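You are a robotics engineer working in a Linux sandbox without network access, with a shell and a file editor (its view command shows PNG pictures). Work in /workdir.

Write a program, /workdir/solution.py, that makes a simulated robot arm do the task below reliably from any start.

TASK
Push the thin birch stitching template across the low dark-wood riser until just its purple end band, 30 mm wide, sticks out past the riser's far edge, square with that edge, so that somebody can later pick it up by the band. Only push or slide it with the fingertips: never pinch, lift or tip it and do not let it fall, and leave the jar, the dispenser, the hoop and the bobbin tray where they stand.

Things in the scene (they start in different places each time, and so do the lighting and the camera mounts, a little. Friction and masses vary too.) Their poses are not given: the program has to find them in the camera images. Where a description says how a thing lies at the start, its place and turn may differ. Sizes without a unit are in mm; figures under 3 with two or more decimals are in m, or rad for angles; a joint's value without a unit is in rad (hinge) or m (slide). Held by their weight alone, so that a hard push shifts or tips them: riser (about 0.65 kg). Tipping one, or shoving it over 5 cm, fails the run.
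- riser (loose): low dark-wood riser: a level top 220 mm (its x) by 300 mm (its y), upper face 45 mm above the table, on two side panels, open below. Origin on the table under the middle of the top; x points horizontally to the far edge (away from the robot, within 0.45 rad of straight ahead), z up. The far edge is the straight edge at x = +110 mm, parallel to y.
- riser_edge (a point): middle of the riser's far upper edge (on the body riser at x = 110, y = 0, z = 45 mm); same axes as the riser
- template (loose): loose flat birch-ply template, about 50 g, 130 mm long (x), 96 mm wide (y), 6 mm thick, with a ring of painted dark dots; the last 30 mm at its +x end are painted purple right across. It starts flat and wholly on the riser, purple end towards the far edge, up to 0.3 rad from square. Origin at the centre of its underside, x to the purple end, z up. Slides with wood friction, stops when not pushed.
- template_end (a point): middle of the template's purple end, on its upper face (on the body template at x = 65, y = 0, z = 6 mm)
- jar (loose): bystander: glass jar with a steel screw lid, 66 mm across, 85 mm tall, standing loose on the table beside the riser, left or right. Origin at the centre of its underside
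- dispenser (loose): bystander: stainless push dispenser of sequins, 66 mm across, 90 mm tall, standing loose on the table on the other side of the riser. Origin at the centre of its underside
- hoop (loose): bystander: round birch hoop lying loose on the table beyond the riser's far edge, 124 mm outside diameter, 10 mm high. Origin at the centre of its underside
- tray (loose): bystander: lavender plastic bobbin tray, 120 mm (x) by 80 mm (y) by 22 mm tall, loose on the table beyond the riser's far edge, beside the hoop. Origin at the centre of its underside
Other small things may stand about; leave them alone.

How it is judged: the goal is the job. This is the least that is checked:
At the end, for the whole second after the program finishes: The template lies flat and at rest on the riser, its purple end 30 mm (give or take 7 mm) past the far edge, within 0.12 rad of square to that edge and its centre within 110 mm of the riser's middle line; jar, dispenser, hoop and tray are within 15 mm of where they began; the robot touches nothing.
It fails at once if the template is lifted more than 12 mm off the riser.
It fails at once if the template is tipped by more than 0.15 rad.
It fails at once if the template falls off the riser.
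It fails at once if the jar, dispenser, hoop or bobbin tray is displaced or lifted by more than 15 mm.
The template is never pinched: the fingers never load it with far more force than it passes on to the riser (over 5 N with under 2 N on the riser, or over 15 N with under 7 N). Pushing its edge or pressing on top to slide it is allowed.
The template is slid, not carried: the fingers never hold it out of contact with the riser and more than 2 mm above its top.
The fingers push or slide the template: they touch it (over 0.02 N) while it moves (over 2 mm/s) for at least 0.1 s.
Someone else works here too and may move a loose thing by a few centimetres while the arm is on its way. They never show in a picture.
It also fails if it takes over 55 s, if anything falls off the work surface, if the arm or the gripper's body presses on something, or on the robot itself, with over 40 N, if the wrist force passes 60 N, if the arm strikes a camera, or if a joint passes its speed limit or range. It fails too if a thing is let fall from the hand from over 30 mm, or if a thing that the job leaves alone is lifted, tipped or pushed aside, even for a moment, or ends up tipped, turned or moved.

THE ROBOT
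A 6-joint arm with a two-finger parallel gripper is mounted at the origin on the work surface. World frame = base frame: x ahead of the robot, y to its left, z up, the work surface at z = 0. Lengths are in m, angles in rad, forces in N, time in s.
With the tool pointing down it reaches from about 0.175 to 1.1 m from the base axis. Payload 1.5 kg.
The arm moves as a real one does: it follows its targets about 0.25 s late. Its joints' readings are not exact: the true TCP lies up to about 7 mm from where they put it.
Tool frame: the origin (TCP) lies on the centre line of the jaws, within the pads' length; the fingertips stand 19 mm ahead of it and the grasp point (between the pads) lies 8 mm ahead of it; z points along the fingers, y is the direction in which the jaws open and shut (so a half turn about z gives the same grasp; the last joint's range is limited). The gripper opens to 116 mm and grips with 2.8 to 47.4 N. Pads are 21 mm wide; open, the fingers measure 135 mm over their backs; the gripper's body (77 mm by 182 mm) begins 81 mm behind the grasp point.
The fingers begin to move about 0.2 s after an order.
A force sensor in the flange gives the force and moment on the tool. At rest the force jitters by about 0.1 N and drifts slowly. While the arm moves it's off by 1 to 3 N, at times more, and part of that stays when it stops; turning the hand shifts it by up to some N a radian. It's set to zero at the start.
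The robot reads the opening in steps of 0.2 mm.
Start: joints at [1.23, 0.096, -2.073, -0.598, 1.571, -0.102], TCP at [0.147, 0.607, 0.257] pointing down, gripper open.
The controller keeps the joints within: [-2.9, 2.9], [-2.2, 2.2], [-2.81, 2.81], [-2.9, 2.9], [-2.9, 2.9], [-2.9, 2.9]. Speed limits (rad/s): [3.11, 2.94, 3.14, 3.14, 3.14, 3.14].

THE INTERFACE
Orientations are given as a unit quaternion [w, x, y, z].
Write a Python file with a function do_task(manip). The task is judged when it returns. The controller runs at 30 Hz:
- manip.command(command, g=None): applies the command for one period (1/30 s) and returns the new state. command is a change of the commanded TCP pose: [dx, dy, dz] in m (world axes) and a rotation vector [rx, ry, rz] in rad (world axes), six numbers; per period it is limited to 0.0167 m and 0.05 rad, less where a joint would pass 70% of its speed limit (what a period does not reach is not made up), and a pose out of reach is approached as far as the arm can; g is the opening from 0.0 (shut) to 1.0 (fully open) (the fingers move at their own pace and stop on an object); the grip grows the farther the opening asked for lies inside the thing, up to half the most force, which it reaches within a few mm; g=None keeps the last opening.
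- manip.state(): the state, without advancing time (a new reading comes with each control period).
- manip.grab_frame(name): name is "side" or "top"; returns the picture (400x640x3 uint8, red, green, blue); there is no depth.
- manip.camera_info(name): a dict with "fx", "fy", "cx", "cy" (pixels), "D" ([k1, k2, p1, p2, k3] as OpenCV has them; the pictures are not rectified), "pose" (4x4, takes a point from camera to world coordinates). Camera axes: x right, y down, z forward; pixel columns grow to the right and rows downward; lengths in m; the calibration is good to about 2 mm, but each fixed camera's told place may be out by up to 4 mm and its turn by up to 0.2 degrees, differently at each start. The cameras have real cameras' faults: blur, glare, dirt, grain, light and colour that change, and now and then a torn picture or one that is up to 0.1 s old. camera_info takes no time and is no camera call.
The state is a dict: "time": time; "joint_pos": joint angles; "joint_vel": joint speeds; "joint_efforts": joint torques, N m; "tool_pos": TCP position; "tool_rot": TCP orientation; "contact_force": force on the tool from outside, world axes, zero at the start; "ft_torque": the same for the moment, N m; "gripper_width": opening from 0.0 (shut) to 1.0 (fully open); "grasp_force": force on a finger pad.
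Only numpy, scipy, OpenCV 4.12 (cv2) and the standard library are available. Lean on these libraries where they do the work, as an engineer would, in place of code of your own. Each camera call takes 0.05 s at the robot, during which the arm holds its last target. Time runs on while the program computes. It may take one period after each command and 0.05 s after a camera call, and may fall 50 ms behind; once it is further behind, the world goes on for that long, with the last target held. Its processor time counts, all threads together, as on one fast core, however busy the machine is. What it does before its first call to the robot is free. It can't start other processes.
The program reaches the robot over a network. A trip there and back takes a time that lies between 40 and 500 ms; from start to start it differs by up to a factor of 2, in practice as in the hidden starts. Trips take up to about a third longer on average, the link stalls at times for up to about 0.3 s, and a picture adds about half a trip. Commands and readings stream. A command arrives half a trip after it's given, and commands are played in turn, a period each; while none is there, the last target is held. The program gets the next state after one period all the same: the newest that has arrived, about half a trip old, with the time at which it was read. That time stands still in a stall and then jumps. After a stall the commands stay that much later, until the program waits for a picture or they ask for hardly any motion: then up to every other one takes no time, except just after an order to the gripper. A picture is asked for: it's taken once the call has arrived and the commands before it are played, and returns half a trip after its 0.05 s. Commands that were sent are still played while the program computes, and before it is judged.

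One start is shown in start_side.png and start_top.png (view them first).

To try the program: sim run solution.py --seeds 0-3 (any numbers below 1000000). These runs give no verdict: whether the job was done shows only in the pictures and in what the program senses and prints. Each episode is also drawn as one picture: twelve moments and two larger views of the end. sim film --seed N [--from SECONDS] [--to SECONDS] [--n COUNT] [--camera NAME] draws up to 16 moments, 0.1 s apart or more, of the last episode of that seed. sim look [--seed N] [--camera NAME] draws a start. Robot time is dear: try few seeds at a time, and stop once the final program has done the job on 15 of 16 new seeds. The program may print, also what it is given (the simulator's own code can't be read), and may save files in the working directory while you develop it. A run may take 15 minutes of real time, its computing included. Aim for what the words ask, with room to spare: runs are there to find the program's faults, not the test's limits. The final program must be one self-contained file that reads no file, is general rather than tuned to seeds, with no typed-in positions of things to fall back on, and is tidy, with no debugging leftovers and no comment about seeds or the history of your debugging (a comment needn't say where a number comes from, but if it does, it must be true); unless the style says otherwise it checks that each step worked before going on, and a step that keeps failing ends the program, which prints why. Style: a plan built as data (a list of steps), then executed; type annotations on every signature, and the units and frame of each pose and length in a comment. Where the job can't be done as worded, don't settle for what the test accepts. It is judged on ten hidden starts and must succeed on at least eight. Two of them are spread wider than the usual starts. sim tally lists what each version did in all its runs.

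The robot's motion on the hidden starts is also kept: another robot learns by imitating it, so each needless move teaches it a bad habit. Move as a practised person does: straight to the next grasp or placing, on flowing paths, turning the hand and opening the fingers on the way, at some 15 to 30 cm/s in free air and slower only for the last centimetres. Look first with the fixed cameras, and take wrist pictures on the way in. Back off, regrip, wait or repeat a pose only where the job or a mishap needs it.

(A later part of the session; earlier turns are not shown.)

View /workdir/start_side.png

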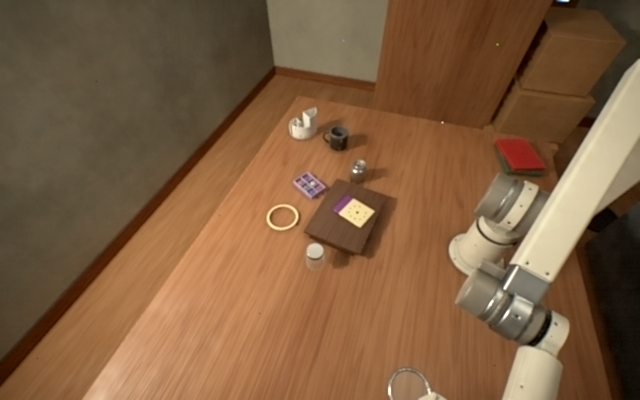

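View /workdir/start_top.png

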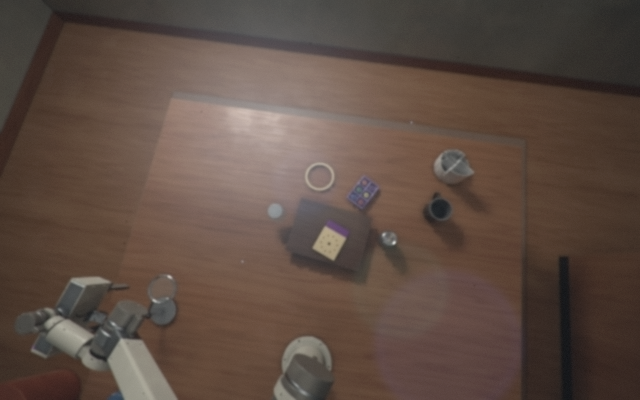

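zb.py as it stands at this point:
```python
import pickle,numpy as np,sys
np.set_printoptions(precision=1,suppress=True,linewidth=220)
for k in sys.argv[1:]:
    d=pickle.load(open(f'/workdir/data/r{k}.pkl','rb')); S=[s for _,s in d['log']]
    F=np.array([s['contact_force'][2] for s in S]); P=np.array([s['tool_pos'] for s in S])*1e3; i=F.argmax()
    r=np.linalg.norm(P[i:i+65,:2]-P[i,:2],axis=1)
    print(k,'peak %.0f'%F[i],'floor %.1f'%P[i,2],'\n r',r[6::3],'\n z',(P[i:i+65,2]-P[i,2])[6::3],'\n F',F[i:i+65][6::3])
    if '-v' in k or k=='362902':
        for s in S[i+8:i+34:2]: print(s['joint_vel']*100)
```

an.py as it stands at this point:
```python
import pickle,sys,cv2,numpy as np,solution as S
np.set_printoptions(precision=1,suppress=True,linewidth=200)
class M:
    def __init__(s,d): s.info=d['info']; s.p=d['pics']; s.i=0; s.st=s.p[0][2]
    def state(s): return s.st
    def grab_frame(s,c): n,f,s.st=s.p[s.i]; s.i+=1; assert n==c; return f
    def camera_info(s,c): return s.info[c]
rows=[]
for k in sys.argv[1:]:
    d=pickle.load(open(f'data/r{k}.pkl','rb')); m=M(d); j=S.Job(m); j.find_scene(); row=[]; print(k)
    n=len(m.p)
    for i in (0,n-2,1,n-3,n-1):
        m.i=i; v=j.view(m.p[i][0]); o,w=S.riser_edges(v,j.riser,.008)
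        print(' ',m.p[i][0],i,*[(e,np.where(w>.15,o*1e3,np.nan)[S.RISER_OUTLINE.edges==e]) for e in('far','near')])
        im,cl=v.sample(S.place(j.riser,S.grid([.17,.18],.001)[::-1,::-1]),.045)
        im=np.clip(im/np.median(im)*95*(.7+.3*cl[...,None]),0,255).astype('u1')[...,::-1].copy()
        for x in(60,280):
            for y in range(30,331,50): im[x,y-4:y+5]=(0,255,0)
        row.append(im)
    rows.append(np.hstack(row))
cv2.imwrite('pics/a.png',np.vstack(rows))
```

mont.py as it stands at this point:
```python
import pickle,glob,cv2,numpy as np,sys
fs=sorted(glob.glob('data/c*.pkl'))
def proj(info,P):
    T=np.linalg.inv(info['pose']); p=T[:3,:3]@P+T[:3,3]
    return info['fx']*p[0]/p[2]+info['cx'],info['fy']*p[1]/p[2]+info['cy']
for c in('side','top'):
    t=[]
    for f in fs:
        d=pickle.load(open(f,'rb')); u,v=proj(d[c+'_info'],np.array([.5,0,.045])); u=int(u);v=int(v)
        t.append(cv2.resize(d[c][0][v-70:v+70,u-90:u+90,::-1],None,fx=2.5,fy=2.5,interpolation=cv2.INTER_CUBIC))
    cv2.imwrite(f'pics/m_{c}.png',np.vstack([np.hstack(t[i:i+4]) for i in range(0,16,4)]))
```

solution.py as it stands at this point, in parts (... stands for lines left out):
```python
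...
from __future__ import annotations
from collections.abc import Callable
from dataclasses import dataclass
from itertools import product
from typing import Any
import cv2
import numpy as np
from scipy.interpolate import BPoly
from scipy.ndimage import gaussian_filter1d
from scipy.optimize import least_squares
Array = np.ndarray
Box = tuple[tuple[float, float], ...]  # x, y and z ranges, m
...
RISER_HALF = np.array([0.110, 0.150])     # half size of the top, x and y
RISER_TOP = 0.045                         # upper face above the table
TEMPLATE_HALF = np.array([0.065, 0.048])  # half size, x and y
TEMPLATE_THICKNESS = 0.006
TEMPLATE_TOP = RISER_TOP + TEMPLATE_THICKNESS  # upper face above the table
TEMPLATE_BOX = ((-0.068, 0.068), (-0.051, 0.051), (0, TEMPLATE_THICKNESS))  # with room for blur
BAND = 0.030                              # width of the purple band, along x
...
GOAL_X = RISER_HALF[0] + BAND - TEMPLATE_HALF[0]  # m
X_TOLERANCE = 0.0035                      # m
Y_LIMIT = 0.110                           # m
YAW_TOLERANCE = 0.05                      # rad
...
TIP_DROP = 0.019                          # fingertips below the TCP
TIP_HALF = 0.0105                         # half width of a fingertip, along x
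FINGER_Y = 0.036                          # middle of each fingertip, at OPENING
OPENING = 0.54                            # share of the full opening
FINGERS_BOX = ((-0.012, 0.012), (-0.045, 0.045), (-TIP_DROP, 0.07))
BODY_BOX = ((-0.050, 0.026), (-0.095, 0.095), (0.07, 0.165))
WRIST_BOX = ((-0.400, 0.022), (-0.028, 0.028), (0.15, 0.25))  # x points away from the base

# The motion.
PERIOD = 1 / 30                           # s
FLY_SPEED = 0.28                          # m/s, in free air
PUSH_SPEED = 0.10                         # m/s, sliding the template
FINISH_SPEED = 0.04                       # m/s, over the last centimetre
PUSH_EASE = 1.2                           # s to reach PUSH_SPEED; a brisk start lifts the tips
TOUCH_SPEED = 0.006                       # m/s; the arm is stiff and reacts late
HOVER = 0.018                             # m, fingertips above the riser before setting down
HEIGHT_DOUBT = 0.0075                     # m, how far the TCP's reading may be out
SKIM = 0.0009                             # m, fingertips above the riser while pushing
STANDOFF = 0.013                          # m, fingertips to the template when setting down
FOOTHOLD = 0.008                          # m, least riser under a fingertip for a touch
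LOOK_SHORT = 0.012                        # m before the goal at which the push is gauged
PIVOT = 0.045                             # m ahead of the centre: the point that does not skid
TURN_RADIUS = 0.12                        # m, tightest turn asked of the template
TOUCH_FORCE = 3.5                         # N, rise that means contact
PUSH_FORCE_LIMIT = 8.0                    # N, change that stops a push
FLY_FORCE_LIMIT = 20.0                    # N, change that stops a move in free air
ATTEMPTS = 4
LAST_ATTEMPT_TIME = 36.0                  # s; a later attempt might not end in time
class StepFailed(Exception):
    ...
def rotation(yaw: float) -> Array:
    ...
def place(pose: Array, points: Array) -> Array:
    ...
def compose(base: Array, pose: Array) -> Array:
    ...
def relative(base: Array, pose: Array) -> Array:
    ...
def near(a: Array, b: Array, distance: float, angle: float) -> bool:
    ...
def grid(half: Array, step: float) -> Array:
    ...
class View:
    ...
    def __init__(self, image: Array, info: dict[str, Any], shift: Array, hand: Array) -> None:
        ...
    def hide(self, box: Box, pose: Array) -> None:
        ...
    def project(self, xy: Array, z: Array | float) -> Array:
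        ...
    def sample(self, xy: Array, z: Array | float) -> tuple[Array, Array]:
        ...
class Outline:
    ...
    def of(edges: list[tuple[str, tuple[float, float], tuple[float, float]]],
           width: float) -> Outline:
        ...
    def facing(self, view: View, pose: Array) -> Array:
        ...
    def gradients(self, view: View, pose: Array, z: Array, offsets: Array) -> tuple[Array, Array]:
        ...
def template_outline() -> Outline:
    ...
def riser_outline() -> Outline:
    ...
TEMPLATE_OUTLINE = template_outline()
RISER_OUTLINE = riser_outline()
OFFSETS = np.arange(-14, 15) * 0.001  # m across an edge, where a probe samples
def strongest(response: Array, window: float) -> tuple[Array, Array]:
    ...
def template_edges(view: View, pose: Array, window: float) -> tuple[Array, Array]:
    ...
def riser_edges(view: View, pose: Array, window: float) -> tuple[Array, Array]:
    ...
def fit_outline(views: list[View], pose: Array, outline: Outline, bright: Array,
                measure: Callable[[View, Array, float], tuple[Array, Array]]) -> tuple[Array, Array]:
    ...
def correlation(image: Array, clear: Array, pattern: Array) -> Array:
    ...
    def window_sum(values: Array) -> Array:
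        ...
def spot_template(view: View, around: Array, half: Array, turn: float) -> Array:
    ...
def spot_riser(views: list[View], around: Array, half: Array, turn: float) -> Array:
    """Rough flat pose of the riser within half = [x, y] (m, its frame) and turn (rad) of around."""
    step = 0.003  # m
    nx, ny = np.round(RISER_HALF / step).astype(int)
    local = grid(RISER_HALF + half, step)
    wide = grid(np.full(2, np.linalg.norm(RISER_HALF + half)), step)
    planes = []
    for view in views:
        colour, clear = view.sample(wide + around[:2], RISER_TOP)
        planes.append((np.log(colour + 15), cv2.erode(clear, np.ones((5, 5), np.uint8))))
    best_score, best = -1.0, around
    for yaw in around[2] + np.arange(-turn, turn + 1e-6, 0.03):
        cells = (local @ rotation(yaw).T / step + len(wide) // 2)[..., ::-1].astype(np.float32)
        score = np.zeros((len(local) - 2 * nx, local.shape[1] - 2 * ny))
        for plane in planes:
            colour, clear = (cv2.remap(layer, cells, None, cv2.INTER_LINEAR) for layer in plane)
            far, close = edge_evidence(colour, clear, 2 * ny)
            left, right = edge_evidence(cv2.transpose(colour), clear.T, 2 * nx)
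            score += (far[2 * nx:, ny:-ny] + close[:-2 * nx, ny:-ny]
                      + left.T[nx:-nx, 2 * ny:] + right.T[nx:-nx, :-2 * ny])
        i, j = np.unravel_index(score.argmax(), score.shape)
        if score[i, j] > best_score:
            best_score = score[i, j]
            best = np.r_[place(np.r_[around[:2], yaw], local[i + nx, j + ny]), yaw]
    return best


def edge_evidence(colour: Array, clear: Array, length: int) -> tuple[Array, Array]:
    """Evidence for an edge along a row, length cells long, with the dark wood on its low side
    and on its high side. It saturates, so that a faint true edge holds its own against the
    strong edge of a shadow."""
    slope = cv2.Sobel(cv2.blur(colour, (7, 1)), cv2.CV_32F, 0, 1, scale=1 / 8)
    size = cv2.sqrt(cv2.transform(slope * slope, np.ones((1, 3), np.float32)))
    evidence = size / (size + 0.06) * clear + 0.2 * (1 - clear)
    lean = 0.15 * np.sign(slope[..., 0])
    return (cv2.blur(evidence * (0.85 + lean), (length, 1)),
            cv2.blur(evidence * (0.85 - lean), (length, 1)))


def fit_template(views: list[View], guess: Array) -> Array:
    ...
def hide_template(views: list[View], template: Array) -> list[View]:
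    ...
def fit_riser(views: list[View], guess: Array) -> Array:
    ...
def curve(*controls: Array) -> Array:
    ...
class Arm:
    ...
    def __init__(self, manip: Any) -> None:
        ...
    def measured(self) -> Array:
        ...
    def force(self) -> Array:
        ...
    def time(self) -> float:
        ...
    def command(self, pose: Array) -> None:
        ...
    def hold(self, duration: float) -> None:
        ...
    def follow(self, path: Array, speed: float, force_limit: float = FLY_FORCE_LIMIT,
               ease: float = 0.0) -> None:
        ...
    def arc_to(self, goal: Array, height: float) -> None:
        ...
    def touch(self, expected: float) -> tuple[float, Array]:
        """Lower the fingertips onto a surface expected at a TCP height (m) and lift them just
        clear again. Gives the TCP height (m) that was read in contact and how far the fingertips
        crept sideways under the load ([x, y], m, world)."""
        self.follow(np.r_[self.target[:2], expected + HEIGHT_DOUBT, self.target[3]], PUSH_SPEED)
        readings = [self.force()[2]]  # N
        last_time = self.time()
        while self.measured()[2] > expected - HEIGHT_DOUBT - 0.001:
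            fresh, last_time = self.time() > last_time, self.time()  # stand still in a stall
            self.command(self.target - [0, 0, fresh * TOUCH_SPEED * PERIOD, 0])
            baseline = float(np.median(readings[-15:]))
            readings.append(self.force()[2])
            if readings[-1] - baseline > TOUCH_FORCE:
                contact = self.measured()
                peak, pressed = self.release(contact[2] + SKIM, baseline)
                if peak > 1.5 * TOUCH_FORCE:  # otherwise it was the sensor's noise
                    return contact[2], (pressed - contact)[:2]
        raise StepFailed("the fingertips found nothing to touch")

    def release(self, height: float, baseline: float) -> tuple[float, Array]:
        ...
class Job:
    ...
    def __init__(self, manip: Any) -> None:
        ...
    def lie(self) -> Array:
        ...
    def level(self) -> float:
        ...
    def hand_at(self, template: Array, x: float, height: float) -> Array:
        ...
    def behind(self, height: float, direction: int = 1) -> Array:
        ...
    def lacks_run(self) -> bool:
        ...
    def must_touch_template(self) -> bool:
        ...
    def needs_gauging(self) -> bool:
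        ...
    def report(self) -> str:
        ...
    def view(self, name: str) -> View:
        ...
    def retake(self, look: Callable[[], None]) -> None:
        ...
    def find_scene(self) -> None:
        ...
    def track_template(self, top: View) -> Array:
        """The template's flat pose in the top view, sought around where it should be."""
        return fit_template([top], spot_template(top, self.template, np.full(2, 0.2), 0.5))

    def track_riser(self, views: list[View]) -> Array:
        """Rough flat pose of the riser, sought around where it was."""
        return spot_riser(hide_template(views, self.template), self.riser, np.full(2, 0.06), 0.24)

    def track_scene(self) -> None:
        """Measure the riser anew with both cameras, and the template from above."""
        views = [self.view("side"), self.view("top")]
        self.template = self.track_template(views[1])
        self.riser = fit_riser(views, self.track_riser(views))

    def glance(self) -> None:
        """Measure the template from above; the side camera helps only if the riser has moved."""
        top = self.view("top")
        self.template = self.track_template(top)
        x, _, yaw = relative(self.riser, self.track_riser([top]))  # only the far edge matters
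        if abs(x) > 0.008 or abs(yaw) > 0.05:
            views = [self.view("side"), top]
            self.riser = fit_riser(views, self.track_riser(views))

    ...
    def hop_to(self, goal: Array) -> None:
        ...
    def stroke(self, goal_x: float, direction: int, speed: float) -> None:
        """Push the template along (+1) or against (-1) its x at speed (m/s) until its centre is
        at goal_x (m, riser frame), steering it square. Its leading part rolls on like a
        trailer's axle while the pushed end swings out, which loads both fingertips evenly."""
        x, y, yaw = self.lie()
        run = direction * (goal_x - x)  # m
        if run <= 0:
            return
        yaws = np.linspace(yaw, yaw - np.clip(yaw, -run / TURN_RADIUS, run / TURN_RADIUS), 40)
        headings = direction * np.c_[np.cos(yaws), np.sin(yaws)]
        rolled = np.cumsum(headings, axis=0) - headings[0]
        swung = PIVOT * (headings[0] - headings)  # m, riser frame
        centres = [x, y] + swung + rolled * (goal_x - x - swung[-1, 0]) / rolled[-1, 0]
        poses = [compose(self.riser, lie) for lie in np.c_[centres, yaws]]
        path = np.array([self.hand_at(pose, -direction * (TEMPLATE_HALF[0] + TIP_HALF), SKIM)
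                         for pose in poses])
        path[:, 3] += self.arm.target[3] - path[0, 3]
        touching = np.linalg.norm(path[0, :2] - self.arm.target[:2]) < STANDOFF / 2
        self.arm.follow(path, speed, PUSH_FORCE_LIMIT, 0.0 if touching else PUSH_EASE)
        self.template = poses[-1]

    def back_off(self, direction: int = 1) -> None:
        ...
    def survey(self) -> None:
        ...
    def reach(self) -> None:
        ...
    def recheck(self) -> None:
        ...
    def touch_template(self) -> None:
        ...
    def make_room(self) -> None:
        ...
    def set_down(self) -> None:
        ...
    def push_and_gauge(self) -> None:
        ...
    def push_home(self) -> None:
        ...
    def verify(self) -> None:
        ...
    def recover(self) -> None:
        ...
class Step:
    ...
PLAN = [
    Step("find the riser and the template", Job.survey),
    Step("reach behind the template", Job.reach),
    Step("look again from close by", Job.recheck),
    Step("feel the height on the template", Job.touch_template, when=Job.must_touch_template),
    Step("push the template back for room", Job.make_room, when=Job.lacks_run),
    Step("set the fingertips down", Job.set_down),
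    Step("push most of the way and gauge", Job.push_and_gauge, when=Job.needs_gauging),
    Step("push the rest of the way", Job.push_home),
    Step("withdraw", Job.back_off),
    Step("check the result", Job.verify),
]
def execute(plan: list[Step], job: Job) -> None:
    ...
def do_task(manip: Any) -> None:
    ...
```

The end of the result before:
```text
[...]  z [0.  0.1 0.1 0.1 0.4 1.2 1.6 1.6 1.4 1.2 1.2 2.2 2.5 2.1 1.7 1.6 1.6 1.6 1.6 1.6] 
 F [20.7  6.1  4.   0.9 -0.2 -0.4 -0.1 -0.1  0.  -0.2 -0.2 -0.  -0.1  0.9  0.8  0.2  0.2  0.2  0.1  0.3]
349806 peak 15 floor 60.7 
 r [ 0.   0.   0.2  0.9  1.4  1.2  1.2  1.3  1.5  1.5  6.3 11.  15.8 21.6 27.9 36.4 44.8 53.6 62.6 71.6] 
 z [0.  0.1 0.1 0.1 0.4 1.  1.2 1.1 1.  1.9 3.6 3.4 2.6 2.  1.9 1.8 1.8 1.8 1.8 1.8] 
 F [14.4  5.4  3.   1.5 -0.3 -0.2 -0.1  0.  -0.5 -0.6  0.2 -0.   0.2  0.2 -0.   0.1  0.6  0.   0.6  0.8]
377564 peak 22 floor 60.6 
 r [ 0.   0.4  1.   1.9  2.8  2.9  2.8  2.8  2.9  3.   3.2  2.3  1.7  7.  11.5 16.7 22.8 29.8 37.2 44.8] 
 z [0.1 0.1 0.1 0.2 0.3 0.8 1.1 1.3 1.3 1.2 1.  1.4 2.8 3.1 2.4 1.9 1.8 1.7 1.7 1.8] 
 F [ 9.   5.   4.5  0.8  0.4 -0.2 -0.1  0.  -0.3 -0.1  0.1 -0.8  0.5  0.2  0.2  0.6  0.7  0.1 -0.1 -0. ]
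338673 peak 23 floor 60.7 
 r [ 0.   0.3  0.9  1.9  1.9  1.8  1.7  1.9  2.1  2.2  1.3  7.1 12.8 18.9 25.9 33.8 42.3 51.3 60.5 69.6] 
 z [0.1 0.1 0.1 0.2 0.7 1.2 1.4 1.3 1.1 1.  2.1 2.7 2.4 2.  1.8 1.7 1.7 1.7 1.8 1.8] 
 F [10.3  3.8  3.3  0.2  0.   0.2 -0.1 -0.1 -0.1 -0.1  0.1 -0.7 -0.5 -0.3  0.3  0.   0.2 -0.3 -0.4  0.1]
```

```bash
cd /workdir; cat > an2.py <<'E'
import pickle,sys,cv2,numpy as np,solution as S
np.set_printoptions(precision=1,suppress=True,linewidth=200)
class M:
    def __init__(s,d): s.info=d['info']; s.p=d['pics']; s.i=0; s.st=s.p[0][2]
    def state(s): return s.st
    def grab_frame(s,c): n,f,s.st=s.p[s.i]; s.i+=1; assert n==c; return f
    def camera_info(s,c): return s.info[c]
O=S.RISER_OUTLINE
for k in sys.argv[1:]:
    d=pickle.load(open(f'data/r{k}.pkl','rb')); m=M(d); j=S.Job(m); j.find_scene(); n=len(m.p)
    m.i=0; A=S.hide_template([j.view('side'),j.view('top')],j.template)
    m.i=n-2; B=[j.view('side'),j.view('top')]; j.template=j.track_template(B[1]); 
    rough=j.track_riser(B); out=[]
    for a,b in zip(A,B):
        o,w=S.riser_edges(a,j.riser,.008); o2,w2=S.riser_edges(b,j.riser,.008); ok=(w>.2)&(w2>.2)
        out.append([round(float(np.median((o2-o)[ok&(O.edges==e)])*1e3*sg),1) if (ok&(O.edges==e)).any() else None for e,sg in(('far',1),('near',-1))])
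    p,ag=S.fit_outline(B,rough,O,np.zeros(len(O.edges)),S.riser_edges)
    print(k,'drag',out,'rough',S.relative(j.riser,rough)*1e3,'fit',S.relative(j.riser,p)*1e3,len(ag),sum(ag=='far'),'tpl',j.lie()*1e3)
E
python3 an2.py $(awk '$1=="id"{print $2}' o.txt)
```

```text
348588 drag [[0.5, 0.5], [-2.1, 0.2]] rough [-3.  3.  0.] fit [ 0.4 -0.5 -2.6] 35 9 tpl [75.8 -6.1 -3. ]
362902 drag [[0.8, 0.6], [0.0, 0.2]] rough [-9.  -0.3 30. ] fit [-15.6  -1.6  10.9] 27 0 tpl [ 76.3 -19.3  20.4]
341213 drag [[0.3, 0.7], [0.0, 0.2]] rough [0. 0. 0.] fit [-0.5  0.3 -5.5] 39 8 tpl [ 76.6 -20.9   3.4]
349806 drag [[0.8, -0.0], [0.2, 1.0]] rough [0. 0. 0.] fit [-0.1 -0.7 -0.7] 36 14 tpl [ 76.2 -32.9   6.8]
377564 drag [[-0.3, 0.7], [-2.4, -1.4]] rough [0. 0. 0.] fit [-0.1 -0.9  8.1] 44 10 tpl [ 76.    1.6 -12.8]
338673 drag [[-5.4, 0.2], [-0.5, -0.4]] rough [-3.  3.  0.] fit [-1.1  0.4 -5.5] 33 5 tpl [76.9 45.7 -0.3]
```

```bash
cd /workdir; cat >> an2.py <<'E'
    row=[]
    for v in A+B:
        c,cl=v.sample(S.place(j.riser,S.grid([.17,.21],.003)),.045); cl=cv2.erode(cl,np.ones((5,5),'u1'))
        f,cz=S.edge_evidence(np.log(c+15),cl,100); mid=c.shape[0]//2; y=c.shape[1]//2
        print('   far',(f[mid+37-6:mid+37+5,y]*100).astype(int),'near',(cz[mid-37-6:mid-37+5,y]*100).astype(int))
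        im,cl=v.sample(S.place(j.riser,S.grid([.17,.21],.001)[::-1,::-1]),.045)
        row.append(np.clip(im/np.median(im)*95*(.7+.3*cl[...,None]),0,255).astype('u1')[...,::-1])
    cv2.imwrite('pics/a.png',np.hstack(row))
E
python3 an2.py 338673 362902
```

View /workdir/pics/a.png

```text
338673 drag [[-5.4, 0.2], [-0.5, -0.4]] rough [-3.  3.  0.] fit [-1.1  0.4 -5.5] 33 5 tpl [76.9 45.7 -0.3]
   far [14 19 25 26 48 71 74 64 36 23 27] near [33 30 28 31 58 75 71 36 40 28 19]
   far [12  8 10 17 27 34 36 42 60 61 57] near [29 32 32 33 42 53 59 57 42 25 23]
   far [17 18 19 28 38 41 37 38 28 20 25] near [32 29 28 32 57 72 71 40 35 27 15]
   far [18 18 15 15 20 28 30 34 33 32 31] near [21 22 23 27 33 40 45 44 31 23 19]
362902 drag [[0.8, 0.6], [0.0, 0.2]] rough [-9.  -0.3 30. ] fit [-15.6  -1.6  10.9] 27 0 tpl [ 76.3 -19.3  20.4]
   far [22 29 34 32 65 77 76 65 32 25 27] near [70 77 77 71 52 42 46 39 30 26 23]
   far [10 12 18 28 47 60 62 54 35 23 21] near [62 67 68 62 40 33 43 41 32 25 19]
   far [19 22 24 27 38 48 48 44 31 20 20] near [72 79 79 73 50 48 48 43 32 19 20]
   far [13 15 16 18 26 34 37 34 26 20 17] near [41 43 44 43 35 29 30 22 19 18 17]
```

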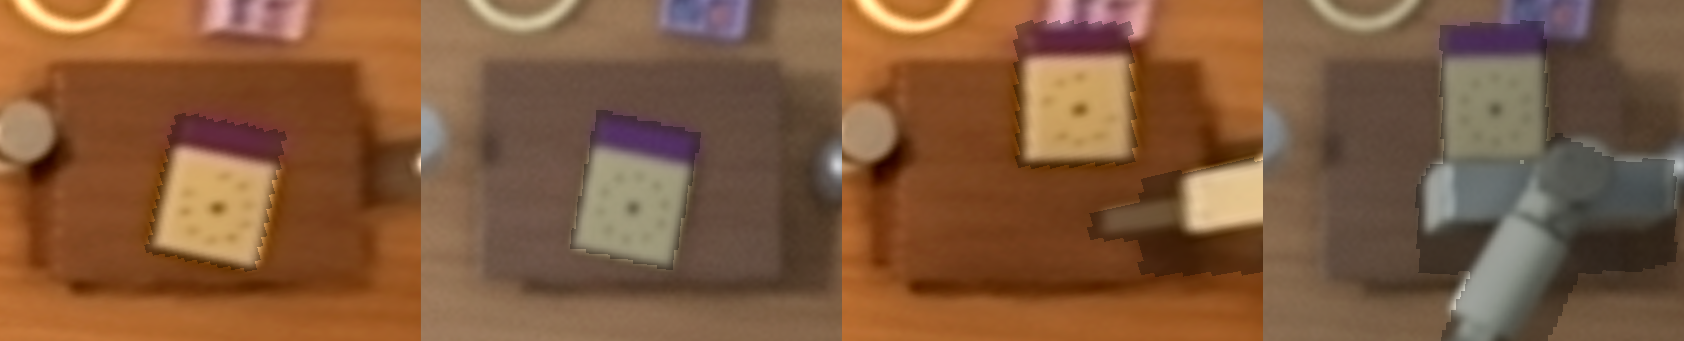

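```bash
cd /workdir; python3 - <<'E'
s=open('solution.py').read()
def rep(a,b):
    global s
    assert s.count(a)==1,a
    s=s.replace(a,b)
rep('''    """Evidence for an edge along a row, length cells long, with the dark wood on its low side
    and on its high side. It saturates, so that a faint true edge holds its own against the
    strong edge of a shadow."""''','''    """Evidence for an edge along a row, length cells long, with plain dark wood in the rows
    before it, and the same with the wood in the rows after it. It is logarithmic, so that a
    faint edge next to a shadow counts for much more than a missing one."""''')
rep('''    return (cv2.blur(evidence * (0.85 + lean), (length, 1)),
            cv2.blur(evidence * (0.85 - lean), (length, 1)))
''','''    rising, falling, either = (np.log(cv2.blur(evidence * weight, (length, 1)) + 0.02)
                               for weight in (0.85 + lean, 0.85 - lean, 1))
    clutter = 0.5 * cv2.dilate(either, np.ones((5, 1), np.uint8))
    return rising - np.roll(clutter, 5, axis=0), falling - np.roll(clutter, -5, axis=0)
''')
rep("best_score, best = -1.0, around","best_score, best = -np.inf, around")
open('solution.py','w').write(s)
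E
cat > an3.py <<'E'
import pickle,sys,glob,cv2,numpy as np,solution as S
np.set_printoptions(precision=0,suppress=True,linewidth=200)
class M:
    def __init__(s,info,p): s.info=info; s.p=p; s.i=0; s.st=s.p[0][2]
    def state(s): return s.st
    def grab_frame(s,c): n,f,s.st=s.p[s.i]; s.i+=1; assert n==c; return f
    def camera_info(s,c): return s.info[c]
def t(j,V):
    r=S.spot_riser(S.hide_template(V,j.template),j.riser+[.02,.02,.015],np.full(2,.06),.24); return S.relative(j.riser,r)*1e3
for f in sorted(glob.glob('data/c*.pkl')):
    d=pickle.load(open(f,'rb')); m=M({c:d[c+'_info'] for c in('side','top')},[(c,d[c][k],d['state']) for k in(0,1) for c in('side','top')])
    j=S.Job(m); j.find_scene(); V=[j.view('side'),j.view('top')]
    print(f[5:8],j.lie()*1e3,t(j,V),t(j,V[:1]),t(j,V[1:]))
for f in sorted(glob.glob('data/r*.pkl')):
    d=pickle.load(open(f,'rb')); m=M(d['info'],d['pics']); j=S.Job(m); j.find_scene()
    h=t(j,[j.view('top')]); m.i=len(m.p)-2; V=[j.view('side'),j.view('top')]; j.template=j.track_template(V[1])
    print(f[5:12],'hover top',h,'end',t(j,V),t(j,V[:1]),t(j,V[1:]))
E
python3 an3.py
```

```text
c00 [  -2.   17. -268.] [-3. -1. 15.] [ -4.   2. -15.] [  2.  -1. -15.]
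c01 [-13.  -7. -51.] [ -1.   2. -15.] [-1.  1. 15.] [ -1.   2. -15.]
c02 [ -21.   -3. -207.] [  0.   4. -15.] [  0.   4. -15.] [ 1.  0. 15.]
c03 [  5.  29. 134.] [  0.  -0. -15.] [ -3.  -0. -15.] [  0.  -0. -15.]
c04 [  -2.   -8. -193.] [-1.  2. 15.] [ -1.   2. -15.] [ 6. -1. 15.]
c05 [ -22.   -8. -271.] [-2.  2. 15.] [-2.  2. 15.] [  0.  -0. -15.]
c06 [  9.   9. -96.] [-0.  1. 15.] [ -1.   2. -15.] [ 3. -2. 15.]
c07 [-14.  26. 193.] [-0.  0. 15.] [ -1.   1. -15.] [ 3.  0. 15.]
c08 [ -19.   31. -225.] [ 1.  2. 15.] [ 1.  2. 15.] [  1.  -0. -15.]
c09 [ -5. -24. 207.] [ 1.  1. 15.] [-2.  4. 15.] [ 4. -2. 15.]
c10 [  6.  -8. -71.] [  0.  -0. -15.] [  0.  -0. -15.] [ -6.  -0. -15.]
c11 [  1.  27. 251.] [ 1. -1. 15.] [ 1. -1. 15.] [  3.  -0. -15.]
c12 [ -2.   2. 128.] [  1.   1. -15.] [  1.   1. -15.] [  1.   1. -15.]
c13 [ -5. -25. -95.] [  1.  -1. -15.] [  1.   2. -15.] [  4.  -1. -15.]
c14 [  9. -25. -48.] [ 1.  2. 15.] [ 1.  2. 15.] [ 1.  2. 15.]
c15 [ -22.   31. -305.] [  0.  -0. -15.] [  0.   3. -15.] [  0.  -0. -15.]
r338673 hover top [ 6.  0. 15.] end [ -1.   1. -15.] [ -1.   4. -15.] [  2.   0. -15.]
r339075 hover top [ -4.   3. -45.] end [ 2. -2. 15.] [  2.  -1. -15.] [-6. -3. 45.]
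r341213 hover top [  5.   2. -15.] end [ -1.   2. -15.] [-1.  2. 15.] [ -1.   2. -15.]
r348588 hover top [-0. -1. 15.] end [-0. -1. 15.] [ -4.   2. -15.] [  2.  -1. -15.]
r349806 hover top [ -6.  -0. -15.] end [ -3.  -0. -15.] [ -3.   3. -15.] [ -3.  -0. -15.]
r354996 hover top [  0.  -0. -15.] end [  0.  -0. -15.] [ -3.  -0. -15.] [  3.   3. -15.]
r362902 hover top [ -3.   1. -15.] end [ 1. -3. 15.] [  0.   7. -15.] [ 1. -3. 15.]
r377564 hover top [-3. -2. 15.] end [-0. -2. 15.] [ -1.   2. -15.] [-0. -2. 15.]
```

```bash
cd /workdir; python3 - <<'E'
s=open('solution.py').read()
def rep(a,b):
    global s
    assert s.count(a)==1,a
    s=s.replace(a,b)
rep("""        x, _, yaw = relative(self.riser, self.track_riser([top]))  # only the far edge matters
        if abs(x) > 0.008 or abs(yaw) > 0.05:
""","""        if not near(self.track_riser([top]), self.riser, 0.011, 0.065):
""")
rep("""        self.template = self.track_template(views[1])
        self.riser = fit_riser(views, self.track_riser(views))
""","""        self.template = self.track_template(views[1])
        self.update_riser(views)
""")
rep("""            views = [self.view("side"), top]
            self.riser = fit_riser(views, self.track_riser(views))
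""","""            self.update_riser([self.view("side"), top])
""")
rep("""    def track_scene(self)""","""    def update_riser(self, views: list[View]) -> None:
        \"\"\"Measure the riser again; if it has not moved, the earlier measurement counts too.\"\"\"
        seen = fit_riser(views, self.track_riser(views))
        self.riser = (seen + self.riser) / 2 if near(seen, self.riser, 0.004, 0.03) else seen

    def track_scene(self)""")
rep("STANDOFF = 0.013 ","STANDOFF = 0.015 ")
rep("FOOTHOLD = 0.008 ","FOOTHOLD = 0.006 ")
rep("""SKIM = 0.0009 ""","""RELEASE = 0.003                           # m, fingertips above a surface after touching it
SKIM = 0.0009 """)
rep("self.release(contact[2] + SKIM, baseline)","self.release(contact[2] + RELEASE, baseline)")
rep("""        touching = np.linalg.norm(path[0, :2] - self.arm.target[:2]) < STANDOFF / 2
        self.arm.follow(path, speed, PUSH_FORCE_LIMIT, 0.0 if touching else PUSH_EASE)
""","""        gap = path[0] - self.arm.target
        setting_off = np.r_[self.arm.target[:2] + 0.1 * gap[:2], path[0, 2:]]
        ease = PUSH_EASE if np.linalg.norm(gap[:2]) > STANDOFF / 2 else 0.0
        self.arm.follow(np.vstack([setting_off, path]), speed, PUSH_FORCE_LIMIT, ease)
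""")
rep("""PUSH_EASE = 1.2 ""","""PUSH_EASE = 1.0 """)
open('solution.py','w').write(s)
E
cat solution.py wrap.txt > dev.py; sim run dev.py --seeds 8-15 | tee o.txt | grep -v drawn; python3 zb.py $(awk '$1=="id"{print $2}' o.txt) | grep -v '^\['
```

```text
seed 8: ran (13.62 s, 0.38 s of it while the program computed)
  peaks (forces smoothed over 0.04 s; joint_speed as a share of its limit): {'wrist_N': 21.62, 'joint_speed': 0.24}
  printed:
     0.88 find the riser [  5.9  -8.1 -70.9] riser [504.9 122.5 255.6] floor None off None dz 192.7 pics 2
     4.22 look again fro [  5.9  -8.3 -70.1] riser [504.9 122.5 255.6] floor None off None dz 24.9 pics 3
     7.38 set the finger [  5.9  -8.3 -70.1] riser [506.4 122.7 255.6] floor 61.0 off None dz 0.1 pics 3
     9.62 push most of t [ 63.6 -11.3   5.4] riser [506.4 122.7 255.6] floor 61.0 off [-0.6 -1.7] dz 1.7 pics 4
    10.32 push the rest  [ 75. -11.   0.] riser [506.4 122.7 255.6] floor 61.0 off [-0.6 -1.7] dz 1.7 pics 4
    12.22 check the resu [ 75.3 -10.2   5.6] riser [506.6 122.2 257.6] floor 61.0 off [-0.6 -1.7] dz 61.3 pics 6
    Done: the purple end is 30.3 mm past the far edge, +0.006 rad from square, -10 mm off the middle line.
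    id 369397
seed 9: ran (14.52 s, 0.43 s of it while the program computed)
  peaks (forces smoothed over 0.04 s; joint_speed as a share of its limit): {'wrist_N': 23.87, 'joint_speed': 0.22}
  printed:
     0.90 find the riser [  1.3  27.2 250.7] riser [585.3  65.5 250.4] floor None off None dz 192.7 pics 2
     4.45 look again fro [  1.7  27.5 241.3] riser [585.3  65.5 250.4] floor None off None dz 24.3 pics 3
     7.80 set the finger [  1.7  27.5 241.3] riser [586.6  65.5 250.4] floor 60.8 off None dz 0.2 pics 3
    10.59 push most of t [69.9 50.2 20.9] riser [587.4  64.9 245. ] floor 60.8 off [-7.7 -2.2] dz 1.7 pics 5
    11.18 push the rest  [75.  51.1  0. ] riser [587.4  64.9 245. ] floor 60.8 off [-7.7 -2.2] dz 1.6 pics 5
    13.11 check the resu [75.9 50.4  1.3] riser [587.1  65.4 246.9] floor 60.8 off [-7.7 -2.1] dz 61.4 pics 7
    Done: the purple end is 30.9 mm past the far edge, +0.001 rad from square, +50 mm off the middle line.
    id 348025
seed 10: ran (14.37 s, 0.37 s of it while the program computed)
  peaks (forces smoothed over 0.04 s; joint_speed as a share of its limit): {'wrist_N': 16.5, 'joint_speed': 0.23}
  printed:
     0.74 find the riser [ -5.5 -24.  207. ] riser [ 598.9  -93.3 -317.3] floor None off None dz 192.7 pics 2
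     4.81 look again fro [ -5.2 -23.9 201.6] riser [ 598.9  -93.3 -317.3] floor None off None dz 23.0 pics 3
     8.04 set the finger [ -5.2 -23.9 201.6] riser [ 600.   -93.7 -317.3] floor 60.7 off None dz 0.1 pics 3
    10.38 push most of t [63.1 -5.1 28.6] riser [ 600.   -93.7 -317.3] floor 60.7 off [-0.1 -0.8] dz 1.7 pics 4
    11.21 push the rest  [75.  -3.7  0. ] riser [ 600.   -93.7 -317.3] floor 60.7 off [-0.1 -0.8] dz 1.7 pics 4
    12.98 check the resu [ 74.2  -3.7 -10.9] riser [ 600.2  -93.8 -316.6] floor 60.7 off [-0.1 -0.8] dz 61.1 pics 6
    Done: the purple end is 29.2 mm past the far edge, -0.011 rad from square, -4 mm off the middle line.
    id 375652
seed 11: ran (13.73 s, 0.38 s of it while the program computed)
  peaks (forces smoothed over 0.04 s; joint_speed as a share of its limit): {'wrist_N': 15.7, 'joint_speed': 0.18}
  printed:
     0.74 find the riser [ -19.4   31.4 -224.9] riser [ 590.    86.9 -418.8] floor None off None dz 192.7 pics 2
     4.14 look again fro [ -19.1   30.9 -231.4] riser [ 590.    86.9 -418.8] floor None off None dz 23.6 pics 3
     7.44 set the finger [ -19.1   30.9 -231.4] riser [ 590.8   87.1 -418.8] floor 60.4 off None dz 0.2 pics 3
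     9.93 push most of t [64.2 14.2 11. ] riser [ 590.8   87.1 -418.8] floor 60.4 off [-1.2 -2.1] dz 1.7 pics 4
    10.62 push the rest  [75.  14.7  0. ] riser [ 590.8   87.1 -418.8] floor 60.4 off [-1.2 -2.1] dz 1.7 pics 4
    12.36 check the resu [75.  14.9  7.1] riser [ 591.    86.8 -422.4] floor 60.4 off [-1.2 -2.1] dz 61.0 pics 6
    Done: the purple end is 30.0 mm past the far edge, +0.007 rad from square, +15 mm off the middle line.
    id 346977
seed 12: ran (14.65 s, 0.41 s of it while the program computed)
  peaks (forces smoothed over 0.04 s; joint_speed as a share of its limit): {'wrist_N': 20.37, 'joint_speed': 0.23}
  printed:
     0.98 find the riser [  9.2 -24.8 -48.1] riser [ 568.9  -43.5 -431.4] floor None off None dz 192.7 pics 2
     4.95 look again fro [  9.  -24.8 -53.3] riser [ 568.9  -43.5 -431.4] floor None off None dz 22.6 pics 3
     8.32 set the finger [  9.  -24.8 -53.3] riser [ 570.4  -43.9 -431.4] floor 60.7 off None dz 0.1 pics 3
    10.56 push most of t [ 64.5 -26.9  12.1] riser [ 570.4  -43.9 -431.4] floor 60.7 off [-1.5 -0.8] dz 1.7 pics 4
    11.22 push the rest  [ 75.  -26.3   0. ] riser [ 570.4  -43.9 -431.4] floor 60.7 off [-1.5 -0.8] dz 1.7 pics 4
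    13.23 check the resu [ 75.9 -26.4   0.8] riser [ 570.   -43.9 -431.2] floor 60.7 off [-1.5 -0.8] dz 61.5 pics 6
    Done: the purple end is 30.9 mm past the far edge, +0.001 rad from square, -26 mm off the middle line.
    id 358458
seed 13: ran (13.46 s, 0.37 s of it while the program computed)
  peaks (forces smoothed over 0.04 s; joint_speed as a share of its limit): {'wrist_N': 14.36, 'joint_speed': 0.17}
  printed:
     0.72 find the riser [ -22.4   31.3 -304.8] riser [ 597.1  184.9 -210.3] floor None off None dz 192.7 pics 2
     3.84 look again fro [ -21.9   31.3 -301.4] riser [ 597.1  184.9 -210.3] floor None off None dz 27.7 pics 3
     7.14 set the finger [ -21.9   31.3 -301.4] riser [ 597.9  185.2 -210.3] floor 60.3 off None dz 0.1 pics 3
     9.72 push most of t [67.3  6.4  2.7] riser [ 597.9  185.2 -210.3] floor 60.3 off [-4.3 -1.1] dz 1.7 pics 4
    10.34 push the rest  [75.   6.5  0. ] riser [ 597.9  185.2 -210.3] floor 60.3 off [-4.3 -1.1] dz 1.7 pics 4
    12.08 check the resu [76.3  7.7  6.9] riser [ 597.2  184.6 -215. ] floor 60.3 off [-4.3 -1.1] dz 61.1 pics 6
    Done: the purple end is 31.3 mm past the far edge, +0.007 rad from square, +8 mm off the middle line.
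    id 374011
seed 14: ran (12.82 s, 0.22 s of it while the program computed)
  peaks (forces smoothed over 0.04 s; joint_speed as a share of its limit): {'wrist_N': 21.09, 'joint_speed': 0.28}
  printed:
     0.57 find the riser [ -2.3   2.4 127.5] riser [487.6  51.3 326.8] floor None off None dz 192.7 pics 2
     3.96 look again fro [ -2.4   2.3 127.8] riser [487.6  51.3 326.8] floor None off None dz 28.0 pics 3
     6.96 set the finger [ -2.4   2.3 127.8] riser [488.8  51.2 326.8] floor 61.3 off None dz 0.2 pics 3
     9.15 push most of t [66.7 14.8 13. ] riser [488.8  51.2 326.8] floor 61.3 off [-3.7 -1.7] dz 1.7 pics 4
     9.75 push the rest  [75.  15.5  0. ] riser [488.8  51.2 326.8] floor 61.3 off [-3.7 -1.7] dz 1.7 pics 4
    11.46 check the resu [75.3 15.9 -0.8] riser [489.1  51.1 326. ] floor 61.3 off [-3.7 -1.7] dz 61.1 pics 6
    Done: the purple end is 30.3 mm past the far edge, -0.001 rad from square, +16 mm off the middle line.
    id 370373
seed 15: ran (13.4 s, 0.27 s of it while the program computed)
  peaks (forces smoothed over 0.04 s; joint_speed as a share of its limit): {'wrist_N': 16.91, 'joint_speed': 0.22}
  printed:
     0.64 find the riser [ -4.6 -24.8 -94.9] riser [ 577.4    6.2 -408.6] floor None off None dz 192.7 pics 2
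     4.27 look again fro [ -4.9 -25.  -92.9] riser [ 577.4    6.2 -408.6] floor None off None dz 24.6 pics 3
     7.40 set the finger [ -4.9 -25.  -92.9] riser [ 578.4    6.1 -408.6] floor 60.8 off None dz 0.2 pics 3
     9.59 push most of t [ 61.9 -31.2   1.9] riser [ 578.4    6.1 -408.6] floor 60.8 off [ 1.1 -1. ] dz 1.7 pics 4
    10.36 push the rest  [ 75.  -31.1   0. ] riser [ 578.4    6.1 -408.6] floor 60.8 off [ 1.1 -1. ] dz 1.7 pics 4
    12.03 check the resu [ 75.4 -31.    3. ] riser [ 578.5    6.1 -409.9] floor 60.8 off [ 1.1 -1. ] dz 60.9 pics 6
    Done: the purple end is 30.4 mm past the far edge, +0.003 rad from square, -31 mm off the middle line.
    id 345246
8 run
369397 peak 21 floor 60.9 
 r [ 0.9  1.7  1.5  1.4  1.4  1.4  1.4  1.6  1.5  7.4 14.6 21.9 30.2 39.2 48.3 56.7 63.4 67.9 70.4 72.6] 
 z [0.2 1.  2.3 3.2 3.4 3.4 3.4 2.5 1.8 2.1 2.  1.9 1.8 1.8 1.8 1.8 1.9 1.8 1.8 1.8] 
 F [ 0.7  0.1  0.1  0.3  0.1 -0.3 -0.1 -0.3 -0.7 -0.2 -0.4  0.   0.1 -0.1  0.   0.1  0.  -0.  -0.1 -0.1]
348025 peak 23 floor 60.8 
 r [ 0.3  1.4  1.4  1.3  1.2  1.2  1.2  1.2  1.5  4.2 10.5 17.4 24.7 32.6 40.9 49.5 58.1 66.3 73.2 78.1] 
 z [0.2 0.4 1.8 3.  3.6 3.7 3.7 3.6 2.4 1.8 1.8 1.8 1.7 1.7 1.7 1.6 1.6 1.6 1.6 1.7] 
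 F [ 0.5 -0.5 -0.5 -0.6 -0.6 -0.6 -0.6 -0.1 -0.4 -0.1 -0.5 -0.5 -1.   0.  -0.1 -0.8 -0.5 -0.4 -0.3  0.2]
375652 peak 17 floor 60.6 
 r [ 0.4  1.4  1.3  1.1  1.1  1.1  1.1  0.9  2.3  7.9 14.2 21.1 29.  37.  46.7 55.8 64.  72.8 79.1 83.4] 
 z [0.2 0.6 2.1 3.2 3.6 3.6 3.6 3.2 2.6 2.3 2.1 1.9 1.8 1.7 1.7 1.7 1.7 1.8 1.8 1.8] 
 F [ 0.8 -0.   0.1  0.1  0.1 -0.1  0.1 -0.1 -0.  -0.   0.  -0.1 -0.6 -0.4 -1.  -0.7  0.3  0.2  0.2  0.2]
346977 peak 16 floor 60.3 
 r [ 0.   0.9  1.1  0.9  0.8  0.8  0.8  1.4  3.1  6.1 11.7 18.5 25.9 34.1 42.9 51.9 61.1 70.3 79.3 87.5] 
 z [0.2 0.3 1.3 2.7 3.5 3.7 3.7 3.7 3.1 2.4 2.1 2.  1.9 1.8 1.8 1.7 1.7 1.7 1.7 1.7] 
 F [ 4.4  0.2 -0.3  0.2  0.1 -0.3 -0.2 -0.  -0.   0.1  0.3 -0.4  0.4  0.2  0.8  0.2  0.1 -0.   0.5  0.3]
358458 peak 21 floor 60.7 
 r [ 0.8  1.8  1.7  1.5  1.5  1.5  1.5  1.5  2.   1.8  7.6 14.9 22.5 30.7 39.5 48.2 55.8 61.5 65.  68.4] 
 z [0.2 0.7 2.2 3.2 3.7 3.8 3.8 3.8 2.5 1.4 1.5 1.7 1.7 1.7 1.7 1.7 1.8 1.8 1.8 1.8] 
 F [ 1.1 -0.  -0.   0.  -0.2 -0.3 -0.1 -0.  -0.2  0.2 -0.2 -0.4  0.1  0.1  0.1 -0.1  0.4 -0.1 -0.1  0.4]
374011 peak 14 floor 60.2 
 r [ 0.   0.5  1.5  1.7  1.6  1.5  1.5  1.9  3.4  6.3 11.9 18.5 25.7 33.6 42.1 50.9 59.8 68.7 77.7 86.5] 
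 z [0.1 0.3 0.6 1.7 2.7 3.  3.  3.  2.8 2.4 2.2 2.1 1.9 1.8 1.7 1.7 1.7 1.7 1.7 1.7] 
 F [ 7.8  0.8  0.2  0.2  0.5  0.   0.   0.2  0.1 -0.2  0.2  0.2  0.3 -0.2 -0.1 -0.1  0.6 -0.4  0.5  0.1]
370373 peak 21 floor 61.3 
 r [ 1.1  1.5  1.3  1.2  1.2  1.2  1.5  0.8  4.9 12.2 19.4 27.4 36.2 45.4 54.7 63.4 70.8 76.  79.1 81.8] 
 z [0.2 1.3 2.5 3.2 3.3 3.3 2.7 1.4 1.5 2.  1.9 1.8 1.7 1.7 1.7 1.7 1.8 1.7 1.7 1.7] 
 F [-0.4 -0.4 -0.3 -0.2 -0.4 -0.3 -0.2 -0.9 -0.2  0.1  0.4  0.2 -0.2  0.3  0.1 -0.1 -0.6 -0.3  0.1 -0.1]
345246 peak 18 floor 60.7 
 r [ 0.4  1.2  1.1  0.9  0.9  0.9  0.9  0.4  4.9 10.5 17.2 24.9 33.6 42.9 52.3 61.5 69.5 75.5 79.3 81.2] 
 z [0.2 0.8 2.2 3.2 3.5 3.5 3.5 3.3 3.1 2.5 2.1 1.8 1.8 1.7 1.7 1.7 1.8 1.8 1.8 1.8] 
 F [ 0.7  0.7  0.5 -0.   0.3  0.1  0.3  0.5  0.4 -0.3  0.3  0.4  0.6  0.4 -0.1 -0.2 -0.   0.1  0.4  0.3]
```

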